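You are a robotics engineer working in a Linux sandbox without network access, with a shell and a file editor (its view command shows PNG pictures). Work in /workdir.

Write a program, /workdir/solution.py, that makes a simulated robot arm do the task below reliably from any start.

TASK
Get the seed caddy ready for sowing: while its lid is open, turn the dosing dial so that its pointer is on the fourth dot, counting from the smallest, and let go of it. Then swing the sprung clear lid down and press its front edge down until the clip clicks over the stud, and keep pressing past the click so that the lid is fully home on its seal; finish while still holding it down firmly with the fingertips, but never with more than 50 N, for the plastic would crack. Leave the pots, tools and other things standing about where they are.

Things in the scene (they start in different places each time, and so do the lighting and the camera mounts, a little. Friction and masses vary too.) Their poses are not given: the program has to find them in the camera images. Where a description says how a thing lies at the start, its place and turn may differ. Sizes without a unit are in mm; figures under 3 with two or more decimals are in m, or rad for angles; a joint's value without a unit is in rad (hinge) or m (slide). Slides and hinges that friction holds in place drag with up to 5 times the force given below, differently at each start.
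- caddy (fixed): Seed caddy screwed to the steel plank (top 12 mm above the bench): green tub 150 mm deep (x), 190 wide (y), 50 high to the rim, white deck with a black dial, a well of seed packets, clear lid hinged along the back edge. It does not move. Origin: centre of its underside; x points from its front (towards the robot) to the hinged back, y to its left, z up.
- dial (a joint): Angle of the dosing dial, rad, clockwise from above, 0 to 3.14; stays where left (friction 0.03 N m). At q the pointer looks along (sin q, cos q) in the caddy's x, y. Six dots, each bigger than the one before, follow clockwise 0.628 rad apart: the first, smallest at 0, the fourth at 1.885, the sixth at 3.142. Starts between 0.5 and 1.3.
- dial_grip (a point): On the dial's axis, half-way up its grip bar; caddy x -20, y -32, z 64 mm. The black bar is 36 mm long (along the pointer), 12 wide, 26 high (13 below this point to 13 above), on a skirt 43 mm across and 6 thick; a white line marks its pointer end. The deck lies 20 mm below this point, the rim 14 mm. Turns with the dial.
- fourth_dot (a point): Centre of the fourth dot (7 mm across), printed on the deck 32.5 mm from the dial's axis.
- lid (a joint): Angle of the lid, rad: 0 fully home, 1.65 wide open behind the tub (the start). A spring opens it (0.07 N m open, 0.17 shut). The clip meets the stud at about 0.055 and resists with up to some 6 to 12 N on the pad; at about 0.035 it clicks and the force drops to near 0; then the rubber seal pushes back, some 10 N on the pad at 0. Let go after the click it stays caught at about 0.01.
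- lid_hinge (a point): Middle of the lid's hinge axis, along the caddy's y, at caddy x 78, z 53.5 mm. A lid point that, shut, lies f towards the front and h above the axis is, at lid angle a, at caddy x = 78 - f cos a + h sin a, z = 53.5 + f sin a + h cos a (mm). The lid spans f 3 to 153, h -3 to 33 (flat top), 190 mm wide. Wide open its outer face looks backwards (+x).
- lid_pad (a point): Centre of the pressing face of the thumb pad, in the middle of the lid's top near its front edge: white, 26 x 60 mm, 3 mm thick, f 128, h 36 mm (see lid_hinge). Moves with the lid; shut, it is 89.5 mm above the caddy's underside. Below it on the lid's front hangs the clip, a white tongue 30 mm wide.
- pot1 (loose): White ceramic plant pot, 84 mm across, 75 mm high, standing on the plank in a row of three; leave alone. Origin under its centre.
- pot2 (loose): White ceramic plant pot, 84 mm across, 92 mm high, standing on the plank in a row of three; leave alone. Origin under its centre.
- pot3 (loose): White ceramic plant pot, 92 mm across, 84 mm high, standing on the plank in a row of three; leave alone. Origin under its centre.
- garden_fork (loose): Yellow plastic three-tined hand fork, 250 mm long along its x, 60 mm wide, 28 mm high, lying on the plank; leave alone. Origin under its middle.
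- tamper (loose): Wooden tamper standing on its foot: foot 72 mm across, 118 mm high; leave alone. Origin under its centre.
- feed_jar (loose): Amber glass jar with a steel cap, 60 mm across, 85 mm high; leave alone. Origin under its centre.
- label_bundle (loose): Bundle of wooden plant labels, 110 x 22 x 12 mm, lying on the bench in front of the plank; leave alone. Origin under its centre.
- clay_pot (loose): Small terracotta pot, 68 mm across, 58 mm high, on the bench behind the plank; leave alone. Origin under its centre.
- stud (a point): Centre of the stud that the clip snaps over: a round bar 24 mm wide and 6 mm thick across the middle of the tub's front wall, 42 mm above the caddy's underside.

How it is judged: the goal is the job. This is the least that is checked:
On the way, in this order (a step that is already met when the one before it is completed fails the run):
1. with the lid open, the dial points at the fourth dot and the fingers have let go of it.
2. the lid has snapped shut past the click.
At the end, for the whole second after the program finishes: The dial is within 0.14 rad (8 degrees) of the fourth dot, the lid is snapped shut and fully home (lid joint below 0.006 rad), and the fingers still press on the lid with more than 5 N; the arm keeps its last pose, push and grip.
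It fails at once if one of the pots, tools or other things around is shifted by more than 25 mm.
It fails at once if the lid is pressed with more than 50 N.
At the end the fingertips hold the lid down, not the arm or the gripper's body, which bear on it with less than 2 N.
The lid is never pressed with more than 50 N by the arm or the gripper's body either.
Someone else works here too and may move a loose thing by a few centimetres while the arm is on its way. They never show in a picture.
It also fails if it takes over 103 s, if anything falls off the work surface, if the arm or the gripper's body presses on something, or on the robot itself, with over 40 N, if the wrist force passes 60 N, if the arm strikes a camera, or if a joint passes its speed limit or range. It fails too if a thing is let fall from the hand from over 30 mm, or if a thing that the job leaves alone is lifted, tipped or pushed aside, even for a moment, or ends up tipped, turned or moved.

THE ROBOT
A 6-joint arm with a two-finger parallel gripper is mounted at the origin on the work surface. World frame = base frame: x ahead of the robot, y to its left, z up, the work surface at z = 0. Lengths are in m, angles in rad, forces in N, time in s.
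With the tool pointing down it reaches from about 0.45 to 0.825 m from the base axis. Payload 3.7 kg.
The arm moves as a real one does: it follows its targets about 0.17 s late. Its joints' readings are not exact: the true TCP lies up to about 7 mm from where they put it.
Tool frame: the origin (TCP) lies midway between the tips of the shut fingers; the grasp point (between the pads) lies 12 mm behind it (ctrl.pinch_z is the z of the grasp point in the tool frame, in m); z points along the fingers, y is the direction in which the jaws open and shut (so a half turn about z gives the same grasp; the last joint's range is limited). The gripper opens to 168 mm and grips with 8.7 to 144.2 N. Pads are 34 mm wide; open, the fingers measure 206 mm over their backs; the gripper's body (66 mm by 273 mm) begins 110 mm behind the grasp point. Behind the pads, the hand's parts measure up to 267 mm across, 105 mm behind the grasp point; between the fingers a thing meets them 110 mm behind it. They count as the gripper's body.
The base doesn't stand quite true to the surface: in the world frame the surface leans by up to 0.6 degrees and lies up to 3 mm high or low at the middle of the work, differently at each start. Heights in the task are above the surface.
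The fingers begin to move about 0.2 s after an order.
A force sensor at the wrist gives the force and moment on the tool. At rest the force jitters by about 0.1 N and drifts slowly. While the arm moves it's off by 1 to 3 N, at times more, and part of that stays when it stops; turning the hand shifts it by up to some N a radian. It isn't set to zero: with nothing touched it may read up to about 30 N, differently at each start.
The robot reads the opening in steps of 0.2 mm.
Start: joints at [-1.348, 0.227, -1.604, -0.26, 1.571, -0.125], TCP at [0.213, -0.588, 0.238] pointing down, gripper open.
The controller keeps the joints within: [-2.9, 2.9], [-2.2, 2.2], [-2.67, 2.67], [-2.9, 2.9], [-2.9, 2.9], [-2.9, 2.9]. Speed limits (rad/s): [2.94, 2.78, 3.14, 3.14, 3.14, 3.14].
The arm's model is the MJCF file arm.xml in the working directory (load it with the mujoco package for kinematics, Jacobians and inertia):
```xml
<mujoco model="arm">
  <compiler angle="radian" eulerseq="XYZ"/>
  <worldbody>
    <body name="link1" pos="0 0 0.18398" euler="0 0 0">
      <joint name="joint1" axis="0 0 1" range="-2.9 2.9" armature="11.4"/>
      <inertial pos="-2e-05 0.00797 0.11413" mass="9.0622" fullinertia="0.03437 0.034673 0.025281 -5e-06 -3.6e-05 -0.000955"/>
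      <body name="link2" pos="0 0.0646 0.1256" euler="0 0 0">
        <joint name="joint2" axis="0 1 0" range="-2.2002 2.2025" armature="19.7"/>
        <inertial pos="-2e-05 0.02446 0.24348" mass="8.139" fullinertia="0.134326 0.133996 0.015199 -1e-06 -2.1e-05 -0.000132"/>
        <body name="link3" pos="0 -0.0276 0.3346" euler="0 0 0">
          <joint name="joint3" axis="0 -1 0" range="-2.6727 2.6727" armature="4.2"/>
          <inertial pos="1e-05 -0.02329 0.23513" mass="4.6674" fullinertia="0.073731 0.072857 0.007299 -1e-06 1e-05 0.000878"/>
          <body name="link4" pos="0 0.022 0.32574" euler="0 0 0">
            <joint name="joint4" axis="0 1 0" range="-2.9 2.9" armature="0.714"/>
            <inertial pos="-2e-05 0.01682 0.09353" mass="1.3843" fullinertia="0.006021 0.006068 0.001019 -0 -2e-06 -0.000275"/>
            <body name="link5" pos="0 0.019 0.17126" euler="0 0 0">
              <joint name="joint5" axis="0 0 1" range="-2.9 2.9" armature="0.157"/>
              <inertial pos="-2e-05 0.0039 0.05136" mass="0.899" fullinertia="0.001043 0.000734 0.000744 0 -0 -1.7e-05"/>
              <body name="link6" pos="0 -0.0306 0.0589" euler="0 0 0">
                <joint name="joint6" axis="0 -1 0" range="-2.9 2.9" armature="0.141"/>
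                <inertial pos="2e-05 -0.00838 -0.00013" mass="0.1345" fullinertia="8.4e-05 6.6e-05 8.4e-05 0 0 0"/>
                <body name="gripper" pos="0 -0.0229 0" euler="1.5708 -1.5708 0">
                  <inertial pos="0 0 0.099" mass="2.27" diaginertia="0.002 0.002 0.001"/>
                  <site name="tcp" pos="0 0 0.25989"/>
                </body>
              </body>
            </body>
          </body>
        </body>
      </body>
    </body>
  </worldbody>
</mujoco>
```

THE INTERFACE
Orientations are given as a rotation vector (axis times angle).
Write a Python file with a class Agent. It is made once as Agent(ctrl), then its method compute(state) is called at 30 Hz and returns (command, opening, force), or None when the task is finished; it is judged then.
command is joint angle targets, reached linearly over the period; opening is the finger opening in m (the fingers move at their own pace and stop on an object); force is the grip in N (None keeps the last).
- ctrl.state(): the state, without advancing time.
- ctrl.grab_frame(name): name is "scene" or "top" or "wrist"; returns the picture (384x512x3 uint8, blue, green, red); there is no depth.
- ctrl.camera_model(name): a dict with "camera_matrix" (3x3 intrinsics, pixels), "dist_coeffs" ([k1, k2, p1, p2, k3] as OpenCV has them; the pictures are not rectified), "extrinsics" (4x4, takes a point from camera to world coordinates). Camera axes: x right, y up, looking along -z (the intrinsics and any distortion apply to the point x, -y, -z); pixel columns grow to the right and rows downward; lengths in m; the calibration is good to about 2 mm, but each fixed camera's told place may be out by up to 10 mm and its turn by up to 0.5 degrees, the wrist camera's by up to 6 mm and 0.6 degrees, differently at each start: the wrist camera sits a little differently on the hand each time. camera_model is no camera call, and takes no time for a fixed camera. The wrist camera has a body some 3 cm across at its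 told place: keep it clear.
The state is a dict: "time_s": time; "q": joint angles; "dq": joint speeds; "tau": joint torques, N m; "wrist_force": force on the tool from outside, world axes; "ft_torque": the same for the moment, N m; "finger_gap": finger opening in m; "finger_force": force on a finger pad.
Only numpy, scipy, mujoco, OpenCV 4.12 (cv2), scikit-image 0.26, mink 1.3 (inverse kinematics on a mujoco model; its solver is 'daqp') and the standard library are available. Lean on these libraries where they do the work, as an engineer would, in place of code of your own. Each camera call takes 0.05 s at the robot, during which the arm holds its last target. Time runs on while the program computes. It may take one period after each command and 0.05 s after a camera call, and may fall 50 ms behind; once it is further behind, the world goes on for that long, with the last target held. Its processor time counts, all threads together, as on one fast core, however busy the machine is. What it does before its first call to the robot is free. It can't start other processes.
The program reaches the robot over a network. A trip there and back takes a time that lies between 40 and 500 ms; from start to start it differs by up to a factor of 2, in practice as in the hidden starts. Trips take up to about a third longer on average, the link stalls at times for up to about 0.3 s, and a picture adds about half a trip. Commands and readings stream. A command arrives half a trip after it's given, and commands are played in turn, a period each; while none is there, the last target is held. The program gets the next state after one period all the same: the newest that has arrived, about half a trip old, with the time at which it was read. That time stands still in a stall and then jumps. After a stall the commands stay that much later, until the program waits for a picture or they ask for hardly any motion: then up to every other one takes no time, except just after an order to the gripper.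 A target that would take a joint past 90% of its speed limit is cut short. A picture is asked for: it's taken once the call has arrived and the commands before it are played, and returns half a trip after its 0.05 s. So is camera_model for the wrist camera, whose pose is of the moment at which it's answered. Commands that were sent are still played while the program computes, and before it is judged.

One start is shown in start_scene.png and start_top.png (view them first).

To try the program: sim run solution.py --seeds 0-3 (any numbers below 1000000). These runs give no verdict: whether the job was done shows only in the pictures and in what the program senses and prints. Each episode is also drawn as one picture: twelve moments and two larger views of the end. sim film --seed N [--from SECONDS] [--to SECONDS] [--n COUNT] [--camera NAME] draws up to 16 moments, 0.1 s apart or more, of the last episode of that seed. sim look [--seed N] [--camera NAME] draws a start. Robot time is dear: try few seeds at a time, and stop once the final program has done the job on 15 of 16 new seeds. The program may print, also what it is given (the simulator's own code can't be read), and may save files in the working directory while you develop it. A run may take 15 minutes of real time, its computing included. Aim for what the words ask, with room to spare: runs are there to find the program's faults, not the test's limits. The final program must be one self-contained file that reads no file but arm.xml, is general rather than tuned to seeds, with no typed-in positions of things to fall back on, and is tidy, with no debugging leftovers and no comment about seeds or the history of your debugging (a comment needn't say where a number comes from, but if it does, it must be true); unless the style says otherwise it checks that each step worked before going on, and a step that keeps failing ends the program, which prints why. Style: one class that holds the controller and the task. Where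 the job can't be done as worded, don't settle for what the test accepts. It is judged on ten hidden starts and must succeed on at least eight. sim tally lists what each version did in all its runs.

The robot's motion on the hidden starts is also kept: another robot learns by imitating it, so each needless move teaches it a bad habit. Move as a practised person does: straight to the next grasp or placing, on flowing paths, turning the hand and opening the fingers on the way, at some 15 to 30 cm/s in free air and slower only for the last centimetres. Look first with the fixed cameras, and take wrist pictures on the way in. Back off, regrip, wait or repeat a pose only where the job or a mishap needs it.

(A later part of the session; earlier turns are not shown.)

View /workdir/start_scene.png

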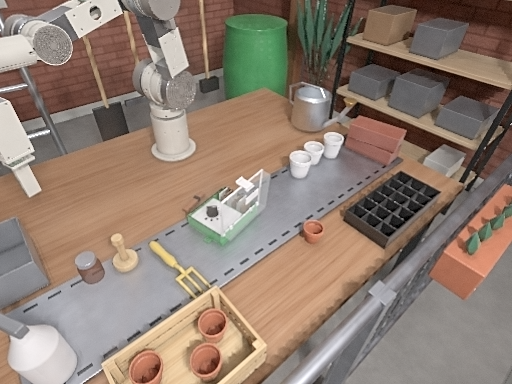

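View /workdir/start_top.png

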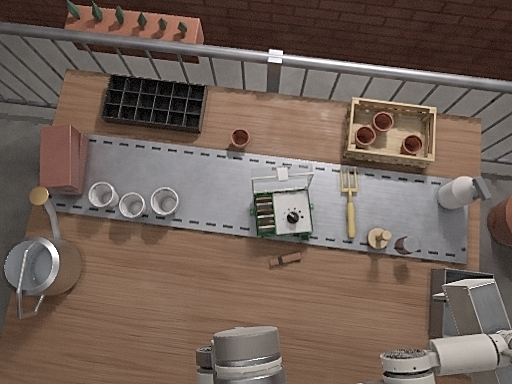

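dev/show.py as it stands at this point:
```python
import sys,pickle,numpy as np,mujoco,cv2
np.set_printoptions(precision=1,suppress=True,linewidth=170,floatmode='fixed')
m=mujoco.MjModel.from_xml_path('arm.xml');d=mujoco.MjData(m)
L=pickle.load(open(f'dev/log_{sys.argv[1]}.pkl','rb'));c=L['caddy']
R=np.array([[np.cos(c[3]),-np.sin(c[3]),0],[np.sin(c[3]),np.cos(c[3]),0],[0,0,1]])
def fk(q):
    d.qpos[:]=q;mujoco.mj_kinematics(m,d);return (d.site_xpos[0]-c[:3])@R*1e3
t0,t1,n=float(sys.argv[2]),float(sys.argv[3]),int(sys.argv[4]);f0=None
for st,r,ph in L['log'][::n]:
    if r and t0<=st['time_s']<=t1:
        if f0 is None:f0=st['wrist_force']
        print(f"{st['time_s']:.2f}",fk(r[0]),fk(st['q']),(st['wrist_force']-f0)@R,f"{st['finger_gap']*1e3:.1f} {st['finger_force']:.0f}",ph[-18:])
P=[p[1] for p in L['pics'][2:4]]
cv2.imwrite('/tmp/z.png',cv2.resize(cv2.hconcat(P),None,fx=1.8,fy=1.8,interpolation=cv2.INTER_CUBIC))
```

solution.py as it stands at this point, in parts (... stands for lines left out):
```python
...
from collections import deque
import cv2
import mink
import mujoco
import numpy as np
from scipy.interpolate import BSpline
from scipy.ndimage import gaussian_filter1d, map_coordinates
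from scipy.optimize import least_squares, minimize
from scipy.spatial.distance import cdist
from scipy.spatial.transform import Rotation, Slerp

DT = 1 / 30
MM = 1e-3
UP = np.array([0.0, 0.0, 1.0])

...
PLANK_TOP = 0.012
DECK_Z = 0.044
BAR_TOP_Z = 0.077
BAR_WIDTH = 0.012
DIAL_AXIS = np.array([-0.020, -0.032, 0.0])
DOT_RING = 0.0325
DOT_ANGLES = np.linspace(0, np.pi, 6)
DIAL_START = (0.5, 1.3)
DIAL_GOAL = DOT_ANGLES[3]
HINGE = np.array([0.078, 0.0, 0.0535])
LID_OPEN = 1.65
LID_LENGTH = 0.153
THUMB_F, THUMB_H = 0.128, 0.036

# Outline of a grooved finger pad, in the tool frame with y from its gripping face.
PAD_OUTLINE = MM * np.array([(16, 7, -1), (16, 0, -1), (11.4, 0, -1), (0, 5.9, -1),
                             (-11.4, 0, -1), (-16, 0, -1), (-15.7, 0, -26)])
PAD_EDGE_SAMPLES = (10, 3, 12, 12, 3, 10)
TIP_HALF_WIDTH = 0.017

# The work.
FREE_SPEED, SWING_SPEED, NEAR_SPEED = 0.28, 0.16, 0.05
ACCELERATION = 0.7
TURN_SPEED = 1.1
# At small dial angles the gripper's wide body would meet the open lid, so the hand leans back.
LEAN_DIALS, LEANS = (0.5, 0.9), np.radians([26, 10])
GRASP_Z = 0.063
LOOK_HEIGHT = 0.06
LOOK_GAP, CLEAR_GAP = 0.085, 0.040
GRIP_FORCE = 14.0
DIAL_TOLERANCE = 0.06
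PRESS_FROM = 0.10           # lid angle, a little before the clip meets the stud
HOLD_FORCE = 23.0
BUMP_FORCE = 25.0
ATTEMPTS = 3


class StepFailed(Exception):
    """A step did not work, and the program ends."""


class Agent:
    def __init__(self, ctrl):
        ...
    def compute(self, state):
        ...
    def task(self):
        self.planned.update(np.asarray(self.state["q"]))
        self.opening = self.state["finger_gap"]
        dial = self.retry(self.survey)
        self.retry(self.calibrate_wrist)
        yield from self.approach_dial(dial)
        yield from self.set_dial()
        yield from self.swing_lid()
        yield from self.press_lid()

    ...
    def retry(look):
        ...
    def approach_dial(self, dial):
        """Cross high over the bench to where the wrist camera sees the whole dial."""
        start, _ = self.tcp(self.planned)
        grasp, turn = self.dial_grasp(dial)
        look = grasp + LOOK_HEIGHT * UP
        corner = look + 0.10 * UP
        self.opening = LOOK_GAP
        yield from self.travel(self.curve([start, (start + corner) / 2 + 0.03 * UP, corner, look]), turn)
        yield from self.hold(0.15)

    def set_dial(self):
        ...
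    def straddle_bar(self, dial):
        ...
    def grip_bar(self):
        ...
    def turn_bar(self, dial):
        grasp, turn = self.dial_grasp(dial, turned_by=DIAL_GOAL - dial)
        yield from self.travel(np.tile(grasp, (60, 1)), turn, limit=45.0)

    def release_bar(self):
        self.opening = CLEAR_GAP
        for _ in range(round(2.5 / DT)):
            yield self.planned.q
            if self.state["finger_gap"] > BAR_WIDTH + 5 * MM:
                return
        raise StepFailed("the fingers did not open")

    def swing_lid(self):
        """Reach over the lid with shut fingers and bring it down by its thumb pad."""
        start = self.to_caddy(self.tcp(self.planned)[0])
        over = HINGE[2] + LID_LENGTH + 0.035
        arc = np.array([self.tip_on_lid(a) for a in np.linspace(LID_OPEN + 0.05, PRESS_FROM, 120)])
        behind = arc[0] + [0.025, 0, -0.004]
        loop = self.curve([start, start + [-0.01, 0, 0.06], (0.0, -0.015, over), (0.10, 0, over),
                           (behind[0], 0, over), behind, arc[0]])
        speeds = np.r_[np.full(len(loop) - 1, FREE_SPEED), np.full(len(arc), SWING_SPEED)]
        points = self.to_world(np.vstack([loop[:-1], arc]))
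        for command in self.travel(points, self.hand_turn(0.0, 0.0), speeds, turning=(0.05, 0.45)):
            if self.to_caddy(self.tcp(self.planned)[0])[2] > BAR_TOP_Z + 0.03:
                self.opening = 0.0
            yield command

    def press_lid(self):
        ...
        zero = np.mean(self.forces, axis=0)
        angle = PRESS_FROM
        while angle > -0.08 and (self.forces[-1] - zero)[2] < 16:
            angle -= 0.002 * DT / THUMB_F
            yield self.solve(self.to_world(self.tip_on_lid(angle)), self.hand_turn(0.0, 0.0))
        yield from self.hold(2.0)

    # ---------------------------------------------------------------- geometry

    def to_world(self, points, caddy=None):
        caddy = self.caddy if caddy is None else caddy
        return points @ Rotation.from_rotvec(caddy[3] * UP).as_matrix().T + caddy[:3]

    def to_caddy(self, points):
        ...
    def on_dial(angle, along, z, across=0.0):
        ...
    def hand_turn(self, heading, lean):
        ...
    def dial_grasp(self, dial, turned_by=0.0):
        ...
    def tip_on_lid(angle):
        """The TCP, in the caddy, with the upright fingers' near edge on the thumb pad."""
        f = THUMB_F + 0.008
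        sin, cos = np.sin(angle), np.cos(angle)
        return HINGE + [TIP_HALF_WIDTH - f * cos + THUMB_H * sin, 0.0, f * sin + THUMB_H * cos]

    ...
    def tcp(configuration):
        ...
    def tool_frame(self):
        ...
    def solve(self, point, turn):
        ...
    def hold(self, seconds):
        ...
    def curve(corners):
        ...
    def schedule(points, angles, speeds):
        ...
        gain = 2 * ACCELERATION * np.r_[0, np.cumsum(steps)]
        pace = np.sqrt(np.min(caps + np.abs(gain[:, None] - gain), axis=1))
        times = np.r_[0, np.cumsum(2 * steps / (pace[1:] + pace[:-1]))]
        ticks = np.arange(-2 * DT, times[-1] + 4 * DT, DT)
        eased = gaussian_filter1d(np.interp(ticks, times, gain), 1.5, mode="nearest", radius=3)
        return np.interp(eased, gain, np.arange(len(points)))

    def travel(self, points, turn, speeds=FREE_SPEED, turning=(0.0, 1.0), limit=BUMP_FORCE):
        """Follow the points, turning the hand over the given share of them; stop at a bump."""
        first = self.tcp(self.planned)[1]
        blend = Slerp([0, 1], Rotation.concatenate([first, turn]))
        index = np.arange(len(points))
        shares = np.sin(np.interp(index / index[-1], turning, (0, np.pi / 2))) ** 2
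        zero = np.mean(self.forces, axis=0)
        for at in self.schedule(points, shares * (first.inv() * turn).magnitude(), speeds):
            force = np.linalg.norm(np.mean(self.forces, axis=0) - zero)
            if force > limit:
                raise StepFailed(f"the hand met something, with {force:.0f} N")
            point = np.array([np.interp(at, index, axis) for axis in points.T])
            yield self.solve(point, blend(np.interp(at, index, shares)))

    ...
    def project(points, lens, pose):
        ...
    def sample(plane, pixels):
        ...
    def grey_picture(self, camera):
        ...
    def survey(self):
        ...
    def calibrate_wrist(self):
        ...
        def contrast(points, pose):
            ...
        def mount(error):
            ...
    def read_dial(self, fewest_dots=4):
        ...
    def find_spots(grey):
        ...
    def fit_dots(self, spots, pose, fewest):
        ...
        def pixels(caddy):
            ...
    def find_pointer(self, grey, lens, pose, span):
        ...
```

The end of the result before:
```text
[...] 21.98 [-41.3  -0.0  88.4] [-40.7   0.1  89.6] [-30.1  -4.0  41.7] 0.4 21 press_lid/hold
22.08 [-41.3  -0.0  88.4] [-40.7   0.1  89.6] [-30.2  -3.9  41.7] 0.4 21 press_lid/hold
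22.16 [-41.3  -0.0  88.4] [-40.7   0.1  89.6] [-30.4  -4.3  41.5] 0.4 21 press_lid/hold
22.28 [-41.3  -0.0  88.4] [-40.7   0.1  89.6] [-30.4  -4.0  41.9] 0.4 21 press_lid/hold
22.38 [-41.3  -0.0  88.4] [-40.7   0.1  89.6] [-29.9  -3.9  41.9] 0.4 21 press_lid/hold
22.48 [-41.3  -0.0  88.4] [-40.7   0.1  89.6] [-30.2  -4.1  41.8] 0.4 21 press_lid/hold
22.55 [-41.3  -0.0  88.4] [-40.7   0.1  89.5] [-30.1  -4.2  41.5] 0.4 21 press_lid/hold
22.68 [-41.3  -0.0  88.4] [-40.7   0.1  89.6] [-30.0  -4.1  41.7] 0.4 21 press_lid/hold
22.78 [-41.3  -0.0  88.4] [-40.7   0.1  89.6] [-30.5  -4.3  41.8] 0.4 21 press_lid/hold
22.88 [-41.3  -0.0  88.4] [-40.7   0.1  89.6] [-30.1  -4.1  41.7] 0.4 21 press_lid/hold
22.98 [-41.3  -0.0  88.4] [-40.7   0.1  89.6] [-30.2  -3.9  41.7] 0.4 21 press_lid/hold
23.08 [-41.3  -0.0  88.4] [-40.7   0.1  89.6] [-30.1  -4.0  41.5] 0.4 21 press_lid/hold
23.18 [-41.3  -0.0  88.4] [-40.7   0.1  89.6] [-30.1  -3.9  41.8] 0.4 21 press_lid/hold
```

```bash
cd /workdir; python - <<'E'
s=open('solution.py').read()
def R(a,b):
    global s
    assert a in s,a
    s=s.replace(a,b)
i=s.index("    def swing_lid(self)");j=s.index("    # ---------------------------------------------------------------- geometry")
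s=s[:i]+'''    def shut_lid(self):
        for _ in range(ATTEMPTS):
            felt = []
            yield from self.swing_lid(felt)
            held = yield from self.press_lid(felt)
            heights, pushes = self.lid_pushes(felt)
            if held and abs(heights[-1]) < HOME_TOLERANCE:
                clicks, _ = find_peaks(pushes[heights < CLIP_CLEAR], prominence=1.5)
                click = "click felt" if len(clicks) else "click not felt"
                print(f"Lid home ({click}), held down with {pushes[-1]:.0f} N.")
                return
        raise StepFailed(f"the lid does not go home ({heights[-1] / MM:.0f} mm off, {pushes[-1]:.0f} N)")

    def swing_lid(self, felt):
        """Reach over the lid with shut fingers and bring it down by its thumb pad, through the click."""
        start = self.to_caddy(self.tcp(self.planned)[0])
        over = HINGE[2] + LID_LENGTH + 0.035
        angles = np.linspace(LID_OPEN + 0.05, CREEP_FROM, 160)
        arc = np.array([self.tip_on_lid(angle) for angle in angles])
        behind = arc[0] + [0.025, 0, -0.008]
        loop = self.curve([start, start + 0.06 * UP, (0.0, -0.015, over), (0.10, 0, over),
                           (behind[0], 0, over), behind, arc[0]])[:-1]
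        speeds = np.r_[np.full(len(loop), FREE_SPEED), np.interp(angles, (0.09, 0.35), (CLIP_SPEED, SWING_SPEED))]
        points = self.to_world(np.vstack([loop, arc]))
        for command in self.travel(points, self.hand_turn(0.0, 0.0), speeds, turning=(0.08, 0.45)):
            if self.to_caddy(self.tcp(self.planned)[0])[2] > BAR_TOP_Z + 0.03:
                self.opening = 0.0
            felt.append(self.feel())
            yield command

    def press_lid(self, felt):
        """Creep onto the seal and the stiff stop under it; true once the holding force stands.

        The force is reported late, so the travel that cannot have been felt yet
        counts against what the present force allows.
        """
        angle = CREEP_FROM
        unfelt = deque()
        for _ in range(round(12.0 / DT)):
            felt.append(self.feel())
            heights, pushes = self.lid_pushes(felt)
            push, now = pushes[-2:].mean(), self.state["time_s"]
            while unfelt and unfelt[0][0] < now - FEEL_DELAY:
                unfelt.popleft()
            under_way = sum(step for _, step in unfelt)
            if abs(push - HOLD_FORCE) < HOLD_BAND and abs(under_way) < 0.15 * MM:
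                return True
            if heights[-1] < -HOME_TOLERANCE:
                break
            step = min(0.25 * (np.interp(push, PRESS_FORCES, PRESS_TRAVELS) - under_way), CREEP_SPEED * DT)
            if push < HOLD_FORCE + HOLD_BAND:
                step = max(step, 0.0)
            unfelt.append((now, step))
            angle -= step / CONTACT_F
            yield self.solve(self.to_world(self.tip_on_lid(angle)), self.hand_turn(0.0, 0.0))
        return False

    def feel(self):
        """The fingertips' height over the shut lid's pad, and the raw upward force."""
        height = self.to_caddy(self.tool_frame()[:3, 3])[2] - self.tip_on_lid(0.0)[2]
        return height, self.state["wrist_force"][2]

    @staticmethod
    def lid_pushes(felt):
        """Heights and forces felt so far, with the force zeroed just above the clip."""
        heights, forces = np.array(felt).T
        return heights, forces - np.median(forces[heights > CLIP_CLEAR][-12:])

'''+s[j:]
R("""        yield from self.swing_lid()
        yield from self.press_lid()
""","        yield from self.shut_lid()\n")
R("THUMB_F, THUMB_H = 0.128, 0.036","CONTACT_F, CONTACT_H = 0.136, 0.036     # where the fingers touch the thumb pad")
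R("""        f = THUMB_F + 0.008
""","")
R("[TIP_HALF_WIDTH - f * cos + THUMB_H * sin, 0.0, f * sin + THUMB_H * cos]","[TIP_HALF_WIDTH - CONTACT_F * cos + CONTACT_H * sin, 0.0, CONTACT_F * sin + CONTACT_H * cos]")
R("ACCELERATION = 0.7","CLIP_SPEED, CREEP_SPEED = 0.012, 0.003\nACCELERATION = 0.7")
R("""PRESS_FROM = 0.10           # lid angle, a little before the clip meets the stud
HOLD_FORCE = 23.0
BUMP_FORCE = 25.0
""","""CLIP_CLEAR = 0.010          # height of the thumb pad at which the clip is still off the stud
CREEP_FROM = 0.028          # lid angle between the click and the seal
HOME_TOLERANCE = 0.004
HOLD_FORCE, HOLD_BAND = 22.0, 4.0
# How much further the hand may be sent down at a felt force: the seal is soft, the stop stiff.
PRESS_FORCES, PRESS_TRAVELS = (3.0, 10.0, HOLD_FORCE, 48.0), MM * np.array([1.5, 0.55, 0.0, -1.0])
FEEL_DELAY = 0.6            # from giving a command to reading its force
BUMP_FORCE = 35.0
""")
R("from scipy.spatial.distance","from scipy.signal import find_peaks\nfrom scipy.spatial.distance")
R(", turn, limit=45.0)",", turn)");R(", limit=BUMP_FORCE","");R("force > limit","force > BUMP_FORCE")
R("self.hold(0.15)","self.hold(0.2)")
open('solution.py','w').write(s)
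E
cat >> dev/tail.py <<'E'
    def press_lid(s,felt):
        t=s.state['time_s'];r=yield from super().press_lid(felt)
        h,p=s.lid_pushes(felt);k=np.nonzero(h>.01)[0][-1];h,p=h[k:],p[k:]
        print('press',r,'dur %.1f h %.2f max %.1f clip %.1f'%(s.state['time_s']-t,h[-1]*1e3,p.max(),p[h>h[-1]+.003].max()));return r
E
cat solution.py dev/tail.py > dev/run.py; sim run dev/run.py --seeds 0-3;  python dev/show.py 763 12.5 30 3
```

```text
seed 0: ran (19.57 s, 0.42 s of it while the program computed)
  peaks (forces smoothed over 0.04 s; joint_speed as a share of its limit): {'wrist_N': 24.78, 'joint_speed': 0.41}
  printed:
    survey [ 0.609   0.03    0.012  -0.4712] 1.195
    read 5.3083 [ 0.6045  0.0277  0.0105 -0.4941] 1.175
    read 9.15 [ 0.6048  0.0273  0.0114 -0.4914] 1.88
    Dial let go at 1.880 rad (fourth dot: 1.885).
    press True dur 3.9 h -0.26 max 18.7 clip 10.8
    Lid home (click felt), held down with 19 N.
    log 763
seed 1: ran (20.05 s, 0.53 s of it while the program computed)
  peaks (forces smoothed over 0.04 s; joint_speed as a share of its limit): {'wrist_N': 23.35, 'joint_speed': 0.49}
  printed:
    survey [0.579  0.048  0.012  0.1047] 0.75
    read 5.8 [0.5827 0.0337 0.0086 0.0797] 0.795
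    read 10.0167 [0.5832 0.0335 0.0083 0.0762] 1.89
    Dial let go at 1.890 rad (fourth dot: 1.885).
    press True dur 3.5 h 0.09 max 18.5 clip 11.8
    Lid home (click felt), held down with 18 N.
    log 6653
seed 2: ran (19.79 s, 0.47 s of it while the program computed)
  peaks (forces smoothed over 0.04 s; joint_speed as a share of its limit): {'wrist_N': 25.93, 'joint_speed': 0.38}
  printed:
    survey [ 0.531  -0.048   0.012  -0.2618] 0.88
    read 5.5167 [ 0.5219 -0.0509  0.0064 -0.2967] 0.985
    read 9.825 [ 0.522  -0.0507  0.0073 -0.296 ] 1.86
    Dial let go at 1.860 rad (fourth dot: 1.885).
    press True dur 3.4 h 0.21 max 18.6 clip 11.6
    Lid home (click felt), held down with 19 N.
    log 93743
seed 3: ran (21.37 s, 0.47 s of it while the program computed)
  peaks (forces smoothed over 0.04 s; joint_speed as a share of its limit): {'wrist_N': 26.77, 'joint_speed': 0.58}
  printed:
    survey [ 0.513  -0.072   0.012   0.0524] 0.665
    read 5.5083 [ 0.5107 -0.0643  0.0055  0.0462] 0.595
    read 10.0 [ 0.5113 -0.065   0.0061  0.0409] 1.905
    Dial let go at 1.905 rad (fourth dot: 1.885).
    press True dur 4.8 h -1.21 max 18.3 clip 11.2
    Lid home (click felt), held down with 18 N.
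    log 10285
seed 0 drawn, picture: /workdir/pics/film_9_0.png
seed 1 drawn, picture: /workdir/pics/film_9_1.png
seed 2 drawn, picture: /workdir/pics/film_9_2.png
seed 3 drawn, picture: /workdir/pics/film_9_3.png
4 run
12.55 [-21.3  -0.0 132.6] [ 29.7  -0.0 179.6] [0.0 0.0 0.0] 0.4 0 shut_lid/swing_lid
12.64 [-27.9  -0.0 122.0] [ 17.3   0.0 172.1] [-0.3 -0.5 -0.4] 0.4 0 shut_lid/swing_lid
12.74 [-31.8  -0.0 114.5] [  4.7   0.1 162.4] [ 0.2 -1.1 -0.2] 0.4 0 shut_lid/swing_lid
12.85 [-34.1  -0.0 109.4] [ -7.6   0.1 150.3] [-0.8 -0.9 -0.7] 0.4 0 shut_lid/swing_lid
12.95 [-35.6  -0.0 105.9] [-17.5   0.2 138.3] [-0.1 -1.3 -0.8] 0.4 0 shut_lid/swing_lid
13.05 [-36.5  -0.0 103.5] [-24.9   0.1 127.7] [ 0.6 -0.8 -2.1] 0.4 0 shut_lid/swing_lid
13.15 [-37.1  -0.0 101.9] [-29.6   0.1 119.4] [ 0.4 -0.5 -2.0] 0.4 0 shut_lid/swing_lid
13.25 [-37.5  -0.0 100.7] [-32.7   0.1 112.7] [-0.4 -0.2 -2.0] 0.4 0 shut_lid/swing_lid
13.35 [-37.9  -0.0  99.6] [-34.7   0.1 107.8] [ 0.2  0.1 -1.6] 0.4 0 shut_lid/swing_lid
13.45 [-38.3  -0.0  98.4] [-35.9   0.0 104.7] [-0.9  0.4 -1.2] 0.4 0 shut_lid/swing_lid
13.55 [-38.7  -0.0  97.3] [-36.6   0.0 102.8] [-0.5  0.2 -1.7] 0.4 0 shut_lid/swing_lid
13.62 [-39.1  -0.0  96.1] [-37.0   0.0 101.8] [-0.2 -0.5 -1.9] 0.4 0 shut_lid/swing_lid
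13.73 [-39.4  -0.0  95.1] [-37.5   0.0 100.4] [ 0.1 -0.0 -1.5] 0.4 0 shut_lid/swing_lid
13.84 [-39.6  -0.0  94.3] [-38.0   0.0  99.0] [ 0.0 -0.4 -1.5] 0.4 0 shut_lid/swing_lid
13.94 [-39.8  -0.0  93.7] [-38.4   0.0  97.8] [-0.4 -0.3 -1.6] 0.4 0 shut_lid/swing_lid
14.04 [-39.9  -0.0  93.3] [-38.8  -0.0  96.6] [-0.2  0.3 -1.2] 0.4 1 shut_lid/swing_lid
14.15 [-39.9  -0.0  93.3] [-39.1   0.1  95.7] [-4.9 -2.3  6.9] 0.4 5 shut_lid/swing_lid
14.24 [-40.0  -0.0  93.0] [-39.2   0.1  95.1] [-6.1 -3.8  9.0] 0.4 5 ress_lid/press_lid
14.34 [-40.1  -0.0  92.9] [-39.4   0.1  94.5] [-6.5 -4.1  9.0] 0.4 6 ress_lid/press_lid
14.43 [-40.1  -0.0  92.8] [-39.6   0.1  94.1] [-5.7 -3.7  8.0] 0.4 5 ress_lid/press_lid
14.53 [-40.1  -0.0  92.7] [-39.7   0.1  93.8] [-5.3 -3.3  7.7] 0.4 5 ress_lid/press_lid
14.64 [-40.1  -0.0  92.6] [-39.8   0.1  93.5] [-4.9 -3.4  6.2] 0.4 4 ress_lid/press_lid
14.74 [-40.2  -0.0  92.5] [-39.9   0.1  93.3] [-4.5 -2.8  5.4] 0.4 4 ress_lid/press_lid
14.82 [-40.2  -0.0  92.3] [-39.9   0.1  93.2] [-4.4 -2.5  5.3] 0.4 4 ress_lid/press_lid
14.95 [-40.3  -0.0  92.1] [-40.0   0.1  93.0] [-4.1 -2.5  4.6] 0.4 4 ress_lid/press_lid
15.04 [-40.3  -0.0  91.9] [-40.0   0.1  92.9] [-3.9 -2.3  4.0] 0.4 3 ress_lid/press_lid
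15.14 [-40.4  -0.0  91.7] [-40.1   0.1  92.7] [-3.7 -2.0  3.5] 0.4 3 ress_lid/press_lid
15.25 [-40.5  -0.0  91.5] [-40.2   0.0  92.5] [-2.4 -1.3  1.8] 0.4 2 ress_lid/press_lid
15.35 [-40.5  -0.0  91.2] [-40.3   0.0  92.2] [-1.5 -1.4  0.9] 0.4 2 ress_lid/press_lid
15.42 [-40.6  -0.0  91.1] [-40.3   0.0  91.9] [-1.5 -1.2  0.3] 0.4 1 ress_lid/press_lid
15.54 [-40.6  -0.0  90.9] [-40.4   0.0  91.7] [-1.6 -1.1  0.1] 0.4 1 ress_lid/press_lid
15.63 [-40.7  -0.0  90.7] [-40.5   0.0  91.5] [-1.1 -0.8 -0.0] 0.4 1 ress_lid/press_lid
15.73 [-40.7  -0.0  90.5] [-40.5   0.0  91.3] [-1.3 -0.6  1.1] 0.4 2 ress_lid/press_lid
15.84 [-40.8  -0.0  90.3] [-40.6   0.0  91.0] [-1.8 -0.8  1.1] 0.4 2 ress_lid/press_lid
15.95 [-40.9  -0.0  90.0] [-40.6   0.0  90.8] [-2.1 -0.8  1.6] 0.4 2 ress_lid/press_lid
16.05 [-40.9  -0.0  89.8] [-40.7   0.0  90.7] [-2.5 -1.3  1.7] 0.4 2 ress_lid/press_lid
16.14 [-41.0  -0.0  89.7] [-40.7   0.0  90.5] [-2.8 -1.3  2.7] 0.4 3 ress_lid/press_lid
16.25 [-41.0  -0.0  89.5] [-40.8   0.0  90.3] [-3.2 -1.8  3.3] 0.4 3 ress_lid/press_lid
16.35 [-41.0   0.0  89.4] [-40.8   0.0  90.1] [-4.0 -2.2  4.5] 0.4 3 ress_lid/press_lid
16.40 [-41.0  -0.0  89.4] [-40.8   0.0  90.0] [-4.4 -2.7  4.8] 0.4 4 ress_lid/press_lid
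16.54 [-41.1  -0.0  89.3] [-40.9   0.1  89.9] [-4.8 -2.9  5.6] 0.4 4 ress_lid/press_lid
16.62 [-41.1   0.0  89.2] [-40.9   0.1  89.8] [-5.2 -3.0  6.4] 0.4 4 ress_lid/press_lid
16.74 [-41.1  -0.0  89.1] [-40.9   0.1  89.7] [-5.6 -3.4  7.1] 0.4 5 ress_lid/press_lid
16.85 [-41.1  -0.0  89.0] [-40.9   0.1  89.6] [-6.2 -3.4  7.6] 0.4 5 ress_lid/press_lid
16.95 [-41.2   0.0  88.9] [-40.9   0.1  89.6] [-6.3 -3.9  8.1] 0.4 5 ress_lid/press_lid
17.05 [-41.2   0.0  88.9] [-41.0   0.1  89.5] [-6.6 -4.3  8.7] 0.4 6 ress_lid/press_lid
17.13 [-41.2  -0.0  88.8] [-41.0   0.1  89.4] [-7.1 -4.4  9.5] 0.4 6 ress_lid/press_lid
17.23 [-41.2  -0.0  88.8] [-41.0   0.1  89.4] [-7.5 -5.0 10.3] 0.4 6 ress_lid/press_lid
17.34 [-41.2   0.0  88.7] [-41.0   0.1  89.3] [-8.2 -5.2 11.3] 0.4 7 ress_lid/press_lid
17.44 [-41.2  -0.0  88.7] [-41.0   0.1  89.3] [-8.6 -5.6 11.6] 0.4 7 ress_lid/press_lid
17.55 [-41.2   0.0  88.6] [-41.0   0.1  89.3] [-8.7 -5.7 11.8] 0.4 7 ress_lid/press_lid
17.64 [-41.3   0.0  88.5] [-41.0   0.1  89.3] [-8.4 -5.7 12.1] 0.4 7 ress_lid/press_lid
17.74 [-41.3  -0.0  88.5] [-41.0   0.1  89.3] [-10.6  -6.8  14.4] 0.4 9 ress_lid/press_lid
17.84 [-41.3  -0.0  88.5] [-41.0   0.1  89.3] [-11.4  -6.8  15.4] 0.4 9 ress_lid/press_lid
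17.93 [-41.3  -0.0  88.5] [-41.0   0.1  89.2] [-12.0  -7.1  16.5] 0.4 10 ress_lid/press_lid
18.04 [-41.3   0.0  88.5] [-41.0   0.1  89.2] [-12.3  -7.4  16.9] 0.4 10 ress_lid/press_lid
```

View /workdir/pics/film_9_3.png

```bash
cd /workdir; python dev/show.py 10285 0 13.5 5
```

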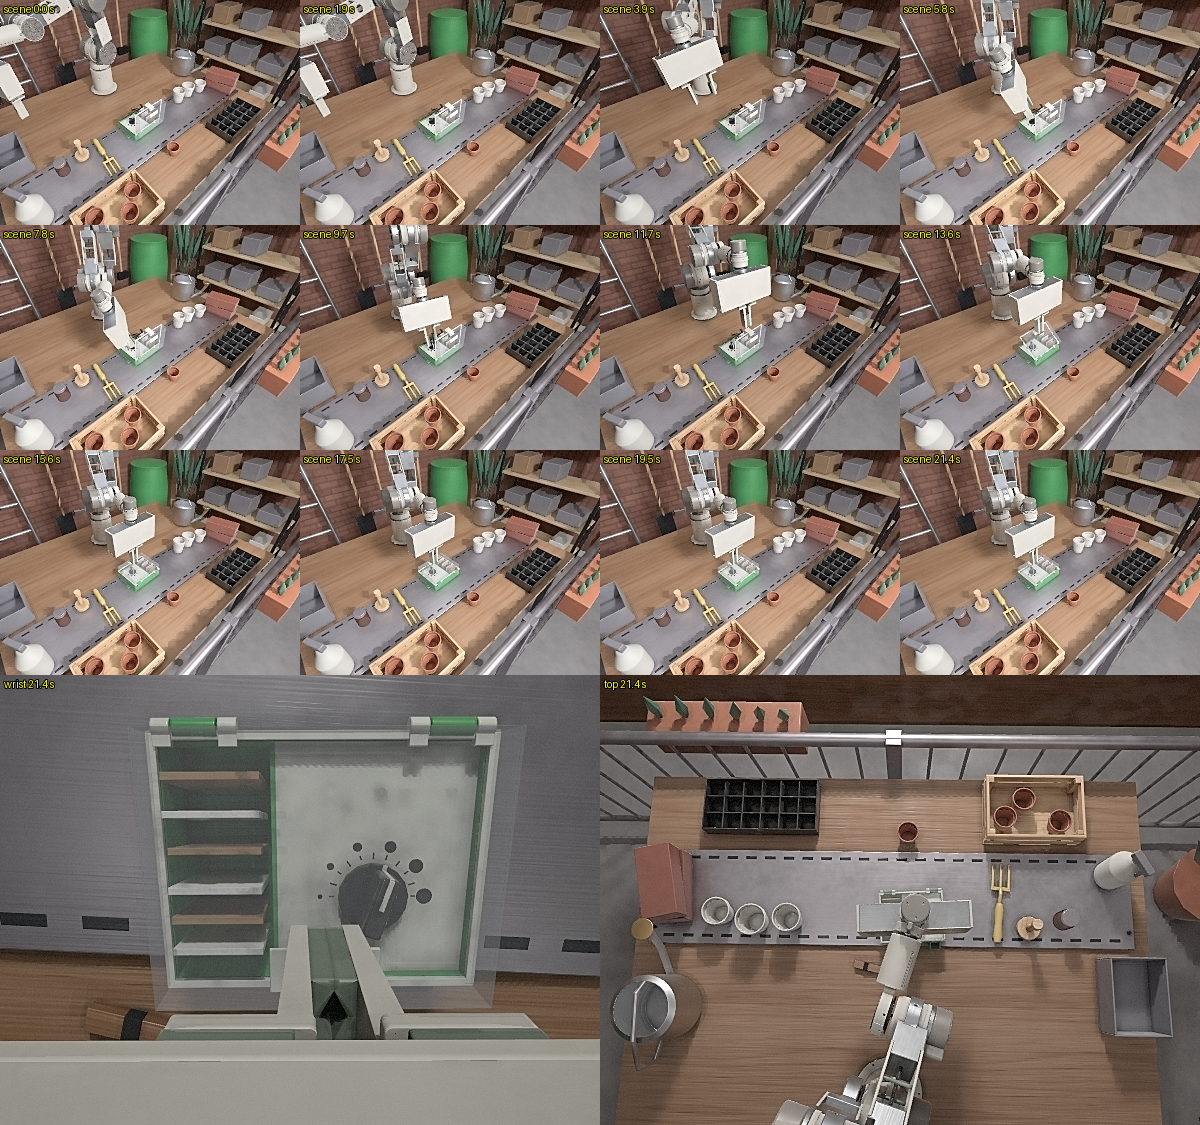

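```text
0.00 [-319.4 -509.7  232.2] [-319.5 -509.7  232.2] [0.0 0.0 0.0] 168.1 0 proach_dial/travel
1.38 [-316.6 -505.3  232.8] [-319.5 -509.7  232.3] [ 0.0 -0.0 -0.1] 168.1 0 proach_dial/travel
1.55 [-305.6 -488.2  234.8] [-319.5 -509.8  232.3] [ 0.1 -0.3 -0.0] 168.1 0 proach_dial/travel
1.72 [-284.5 -455.1  238.4] [-318.6 -508.3  232.9] [-0.3 -1.3  0.5] 155.9 0 proach_dial/travel
1.88 [-260.0 -416.9  242.1] [-311.6 -496.4  232.9] [-1.3 -2.4 -2.2] 130.7 0 proach_dial/travel
2.05 [-236.3 -379.9  245.2] [-294.5 -470.0  236.4] [-2.0 -0.9 -0.6] 104.6 0 proach_dial/travel
2.22 [-213.8 -344.6  247.6] [-270.6 -433.8  241.4] [ 0.0 -0.3  0.4] 86.1 0 proach_dial/travel
2.38 [-192.5 -311.4  249.2] [-247.5 -398.5  245.3] [-0.2  0.2  0.5] 85.1 0 proach_dial/travel
2.54 [-172.7 -280.5  250.2] [-224.3 -362.3  248.0] [-0.9 -0.7  0.5] 84.9 0 proach_dial/travel
2.71 [-154.2 -251.7  250.4] [-202.5 -327.8  249.8] [ 0.4 -0.2 -1.0] 84.9 0 proach_dial/travel
2.88 [-137.1 -224.9  249.9] [-182.1 -295.7  251.1] [-0.0 -1.2 -1.2] 84.9 0 proach_dial/travel
3.05 [-121.2 -200.0  248.8] [-162.1 -264.3  251.6] [-0.7 -1.0 -0.4] 84.9 0 proach_dial/travel
3.20 [-106.4 -176.9  247.0] [-146.2 -239.3  251.4] [-0.3 -0.3 -0.5] 84.9 0 proach_dial/travel
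3.38 [ -92.5 -155.2  244.5] [-128.9 -212.1  250.6] [-0.6 -0.4 -0.4] 84.9 0 proach_dial/travel
3.54 [ -79.5 -134.9  240.8] [-113.6 -188.0  249.1] [-1.1  1.3 -0.3] 84.9 0 proach_dial/travel
3.69 [ -67.3 -115.9  235.5] [-100.7 -167.8  247.1] [0.4 0.4 0.2] 84.9 0 proach_dial/travel
3.88 [-55.9 -98.0 228.2] [ -85.2 -143.7  243.9] [-0.5  0.6 -0.1] 84.9 0 proach_dial/travel
4.05 [-45.1 -81.2 218.3] [ -72.6 -124.2  239.9] [-0.6 -0.6  0.6] 84.9 0 proach_dial/travel
4.22 [-35.1 -65.6 204.7] [ -60.9 -105.8  233.5] [ 1.8 -0.3 -0.1] 84.9 0 proach_dial/travel
4.38 [-26.1 -51.5 184.7] [-49.8 -88.5 224.9] [-0.9 -0.8 -0.1] 84.9 0 proach_dial/travel
4.55 [-19.9 -41.8 156.6] [-39.3 -72.5 213.2] [-0.2  1.2  0.5] 84.9 0 proach_dial/travel
4.71 [-18.3 -39.4 134.7] [-30.0 -58.5 197.6] [0.7 0.5 0.3] 84.9 0 proach_dial/travel
4.88 [-18.3 -39.2 129.0] [-21.6 -46.0 172.0] [ 0.3  1.5 -0.3] 84.9 0 proach_dial/travel
5.05 [-18.3 -39.2 128.9] [-19.1 -39.7 144.7] [ 0.4 -0.5 -2.1] 84.9 0 approach_dial/hold
5.54 [-18.3 -39.2 128.8] [-17.7 -39.2 130.3] [ 0.1 -0.3 -0.7] 84.9 0 traddle_bar/travel
5.71 [-18.7 -37.6 122.7] [-18.1 -39.2 129.4] [-0.0  0.1 -0.1] 84.9 0 traddle_bar/travel
5.88 [-19.6 -34.2 105.8] [-18.2 -39.3 129.0] [ 0.1  0.0 -0.4] 84.9 0 traddle_bar/travel
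6.04 [-20.2 -32.1  85.2] [-17.8 -38.5 126.6] [-0.4 -0.5  1.5] 69.3 0 traddle_bar/travel
6.20 [-20.3 -31.6  75.7] [-18.7 -35.5 115.4] [-0.7 -0.9  0.7] 45.4 0 traddle_bar/travel
6.38 [-20.4 -31.4  67.4] [-20.3 -33.7  93.1] [ 0.1 -0.1 -1.4] 40.1 0 traddle_bar/travel
6.55 [-20.4 -31.4  62.5] [-21.6 -31.7  77.9] [-0.7  0.1 -1.4] 40.0 0 traddle_bar/travel
6.72 [-20.4 -31.4  62.4] [-20.4 -32.1  71.3] [-0.3  0.1 -0.2] 40.0 0 set_dial/grip_bar
6.88 [-20.4 -31.4  62.4] [-20.7 -31.4  64.0] [-0.3 -0.2 -1.5] 40.0 0 set_dial/grip_bar
7.05 [-20.4 -31.4  62.4] [-20.5 -31.3  62.4] [-0.0 -0.3  0.1] 40.0 0 set_dial/grip_bar
7.20 [-20.4 -31.4  62.4] [-20.2 -31.5  62.7] [-0.3 -0.4 -0.3] 25.7 0 set_dial/grip_bar
7.32 [-20.4 -31.4  62.4] [-20.2 -31.6  62.7] [ 1.4 -2.7 -2.8] 12.0 14 al/turn_bar/travel
7.55 [-20.4 -31.4  62.4] [-20.2 -31.6  62.7] [ 1.3 -3.0 -3.0] 12.0 14 al/turn_bar/travel
7.72 [-20.4 -31.4  62.4] [-20.2 -31.6  62.7] [ 1.7 -3.8 -2.1] 12.0 14 al/turn_bar/travel
7.88 [-20.4 -31.4  62.4] [-20.1 -31.6  62.7] [ 0.7 -3.1 -0.9] 12.0 14 al/turn_bar/travel
8.05 [-20.4 -31.4  62.4] [-20.1 -31.6  62.7] [-0.7 -2.0 -1.2] 12.0 14 al/turn_bar/travel
8.22 [-20.4 -31.4  62.4] [-20.1 -31.6  62.7] [-3.5  0.1 -1.3] 12.0 14 al/turn_bar/travel
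8.38 [-20.4 -31.4  62.4] [-20.1 -31.7  62.7] [-8.1 -0.1  7.7] 12.0 14 al/turn_bar/travel
8.54 [-20.4 -31.4  62.4] [-20.1 -31.7  62.7] [-10.3   0.3  11.6] 12.0 14 al/turn_bar/travel
8.72 [-20.4 -31.4  62.4] [-20.1 -31.8  62.7] [-13.0   0.3  16.0] 12.0 14 al/turn_bar/travel
8.88 [-20.4 -31.4  62.4] [-20.1 -31.8  62.7] [-13.2  -0.5  19.9] 12.0 14 al/turn_bar/travel
9.04 [-20.4 -31.4  62.4] [-20.1 -31.9  62.7] [-12.7  -0.1  23.3] 12.0 14 al/turn_bar/travel
9.19 [-20.4 -31.4  62.4] [-20.3 -31.8  62.8] [ 2.2 -8.2 12.5] 12.0 14 t_dial/release_bar
9.38 [-20.4 -31.4  62.4] [-20.4 -31.9  62.9] [  6.9 -10.0   2.2] 12.0 14 t_dial/release_bar
9.55 [-20.4 -31.4  62.4] [-20.4 -31.9  63.0] [ 9.0 -8.7 -0.2] 12.0 14 t_dial/release_bar
10.06 [-20.4 -31.4  62.9] [-20.7 -31.0  62.2] [-0.3 -0.1 -0.1] 40.0 0 shut_lid/swing_lid
10.22 [-20.3 -31.3  72.9] [-20.7 -31.0  62.1] [ 0.1 -0.0 -0.0] 40.0 0 shut_lid/swing_lid
10.38 [-19.3 -30.5 102.0] [-20.7 -31.0  62.0] [-0.1 -0.1 -0.2] 40.0 0 shut_lid/swing_lid
10.56 [-15.4 -27.4 146.0] [-21.2 -30.9  64.4] [-0.1  0.4 -1.8] 40.0 0 shut_lid/swing_lid
10.73 [ -8.3 -21.9 191.0] [-21.4 -30.4  83.4] [ 0.7 -0.0 -3.5] 40.0 0 shut_lid/swing_lid
10.89 [  8.0 -15.7 224.6] [-18.5 -29.0 120.0] [-0.8 -0.4 -3.0] 37.4 0 shut_lid/swing_lid
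11.05 [ 35.3  -9.9 240.0] [-11.2 -25.7 166.3] [-1.2  0.3  0.0] 15.4 0 shut_lid/swing_lid
11.22 [ 72.3  -4.4 241.5] [  2.0 -19.9 213.2] [-1.9  0.8  2.5] 0.6 0 shut_lid/swing_lid
11.39 [110.2  -0.9 241.5] [ 18.5 -14.3 235.8] [-1.9 -0.2 -0.2] 0.4 0 shut_lid/swing_lid
11.56 [145.9   0.0 240.9] [ 43.9  -9.4 244.4] [-1.9  0.5  1.5] 0.4 0 shut_lid/swing_lid
11.72 [167.6   0.0 229.4] [ 79.8  -4.0 243.9] [-0.1  0.9 -0.8] 0.4 0 shut_lid/swing_lid
11.90 [173.1   0.0 203.9] [119.7  -0.8 243.3] [1.7 0.1 1.0] 0.4 0 shut_lid/swing_lid
12.06 [165.1  -0.0 184.4] [150.8  -0.1 238.9] [ 1.6 -0.3  0.3] 0.4 0 shut_lid/swing_lid
12.22 [146.6   0.0 184.4] [168.2   0.2 222.7] [ 0.4 -0.3  1.3] 0.4 0 shut_lid/swing_lid
12.40 [122.5   0.0 191.5] [170.8   0.4 198.2] [ 1.1 -0.3 -0.3] 0.4 0 shut_lid/swing_lid
12.56 [ 96.0   0.0 194.2] [159.8   1.4 182.4] [ 1.8 -0.1 -2.2] 0.4 0 shut_lid/swing_lid
12.73 [ 69.5   0.0 191.8] [140.0   1.2 185.5] [ 2.3  1.7 -0.6] 0.4 0 shut_lid/swing_lid
12.90 [ 43.9  -0.0 184.6] [116.1   0.9 192.8] [ 1.9  0.3 -0.8] 0.4 0 shut_lid/swing_lid
13.07 [ 20.1  -0.0 172.6] [ 89.9   0.8 194.8] [ 0.8 -0.7 -0.1] 0.4 0 shut_lid/swing_lid
13.23 [ -1.0  -0.0 156.3] [ 63.7   0.5 191.4] [-0.4 -1.7  0.2] 0.4 0 shut_lid/swing_lid
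13.40 [-18.6  -0.0 136.5] [ 38.7   0.4 183.2] [-0.9 -1.2  2.1] 0.4 0 shut_lid/swing_lid
```

```bash
cd /workdir; sed -i 's/^CREEP_FROM = 0.028/CREEP_FROM = 0.021/; s/^GRIP_FORCE = 14.0/GRIP_FORCE = 12.0/; s/^BUMP_FORCE = 35.0/BUMP_FORCE = 40.0/; s/HOLD_BAND = 22.0, 4.0/HOLD_BAND = 24.0, 5.0/; s/\[1.5, 0.55, 0.0, -1.0\]/[1.6, 0.7, 0.0, -1.0]/; s/abs(under_way) < 0.15/abs(under_way) < 0.25/' solution.py
cat > dev/clear.py <<'E'
exec(open('dev/off.py').read().split('def dry')[0])
import cv2
d=pickle.load(open('dev/start_763.pkl','rb'))
f,h,y=np.meshgrid(np.arange(3,154,5),[-3,33],np.arange(-95,96,5));f2,h2,y2=np.meshgrid([158],np.arange(-25,20,5),[-15,0,15])
f,h,y=[np.r_[a.ravel(),b.ravel()] for a,b in((f,f2),(h,h2),(y,y2))];A=1.65
lid=np.c_[78-f*np.cos(A)+h*np.sin(A),y,53.5+f*np.sin(A)+h*np.cos(A)]/1e3
for x in(.495,.62):
 for yaw in(-.7,.3):
  o=[]
  for q in(.5,.6,.7,.8,.9,1.1,1.3):
    a=mk(d);a.caddy=np.array([x,0,.012,yaw]);m=1
    try:
     for g in(a.approach_dial(q),a.straddle_bar(q),a.turn_bar(q)):
      for _ in g:
        p,r=a.tcp(a.planned);l=(a.to_world(lid)-p)@r.as_matrix()
        m=min(m,np.linalg.norm(np.maximum(abs(l-[0,0,-.187])-[.033,.1365,.07],0),axis=1).min())
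     o.append(round(m*1e3))
    except S.StepFailed as e:o.append(str(e))
  print(x,yaw,o)
E
python dev/clear.py
cat solution.py dev/tail.py > dev/run.py; cat >> dev/run.py <<'E'
    n1=0;n2=0
    def turn_bar(s,d):
        s.n1+=1
        if s.n1==1:
            g,t=s.dial_grasp(d,DIAL_GOAL-d-.2);yield from s.travel(np.tile(g,(60,1)),t)
        else: yield from super().turn_bar(d)
    def swing_lid(s,felt):
        s.caddy[2]-=.002
        yield from super().swing_lid(felt)
E
sim run dev/run.py --seeds 5
```

```text
0.495 -0.7 [0, 1, 12, 23, 31, 51, 51]
0.495 0.3 [17, 21, 25, 28, 31, 51, 51]
0.62 -0.7 [17, 21, 25, 28, 31, 51, 51]
0.62 0.3 [17, 21, 25, 28, 31, 51, 51]
seed 5: ran (23.13 s, 0.52 s of it while the program computed)
  peaks (forces smoothed over 0.04 s; joint_speed as a share of its limit): {'wrist_N': 26.84, 'joint_speed': 0.43}
  printed:
    survey [0.534  0.174  0.012  0.0524] 0.7
    read 5.9833 [0.5321 0.1723 0.0104 0.0675] 0.53
    read 10.4167 [0.5318 0.1716 0.0108 0.0695] 1.705
    read 14.225 [0.5316 0.1716 0.0101 0.0679] 1.91
    Dial let go at 1.910 rad (fourth dot: 1.885).
    press True dur 2.4 h 0.98 max 22.3 clip 10.4
    Lid home (click felt), held down with 22 N.
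    log 1109
seed 5 drawn, picture: /workdir/pics/film_10_5.png
1 run
```

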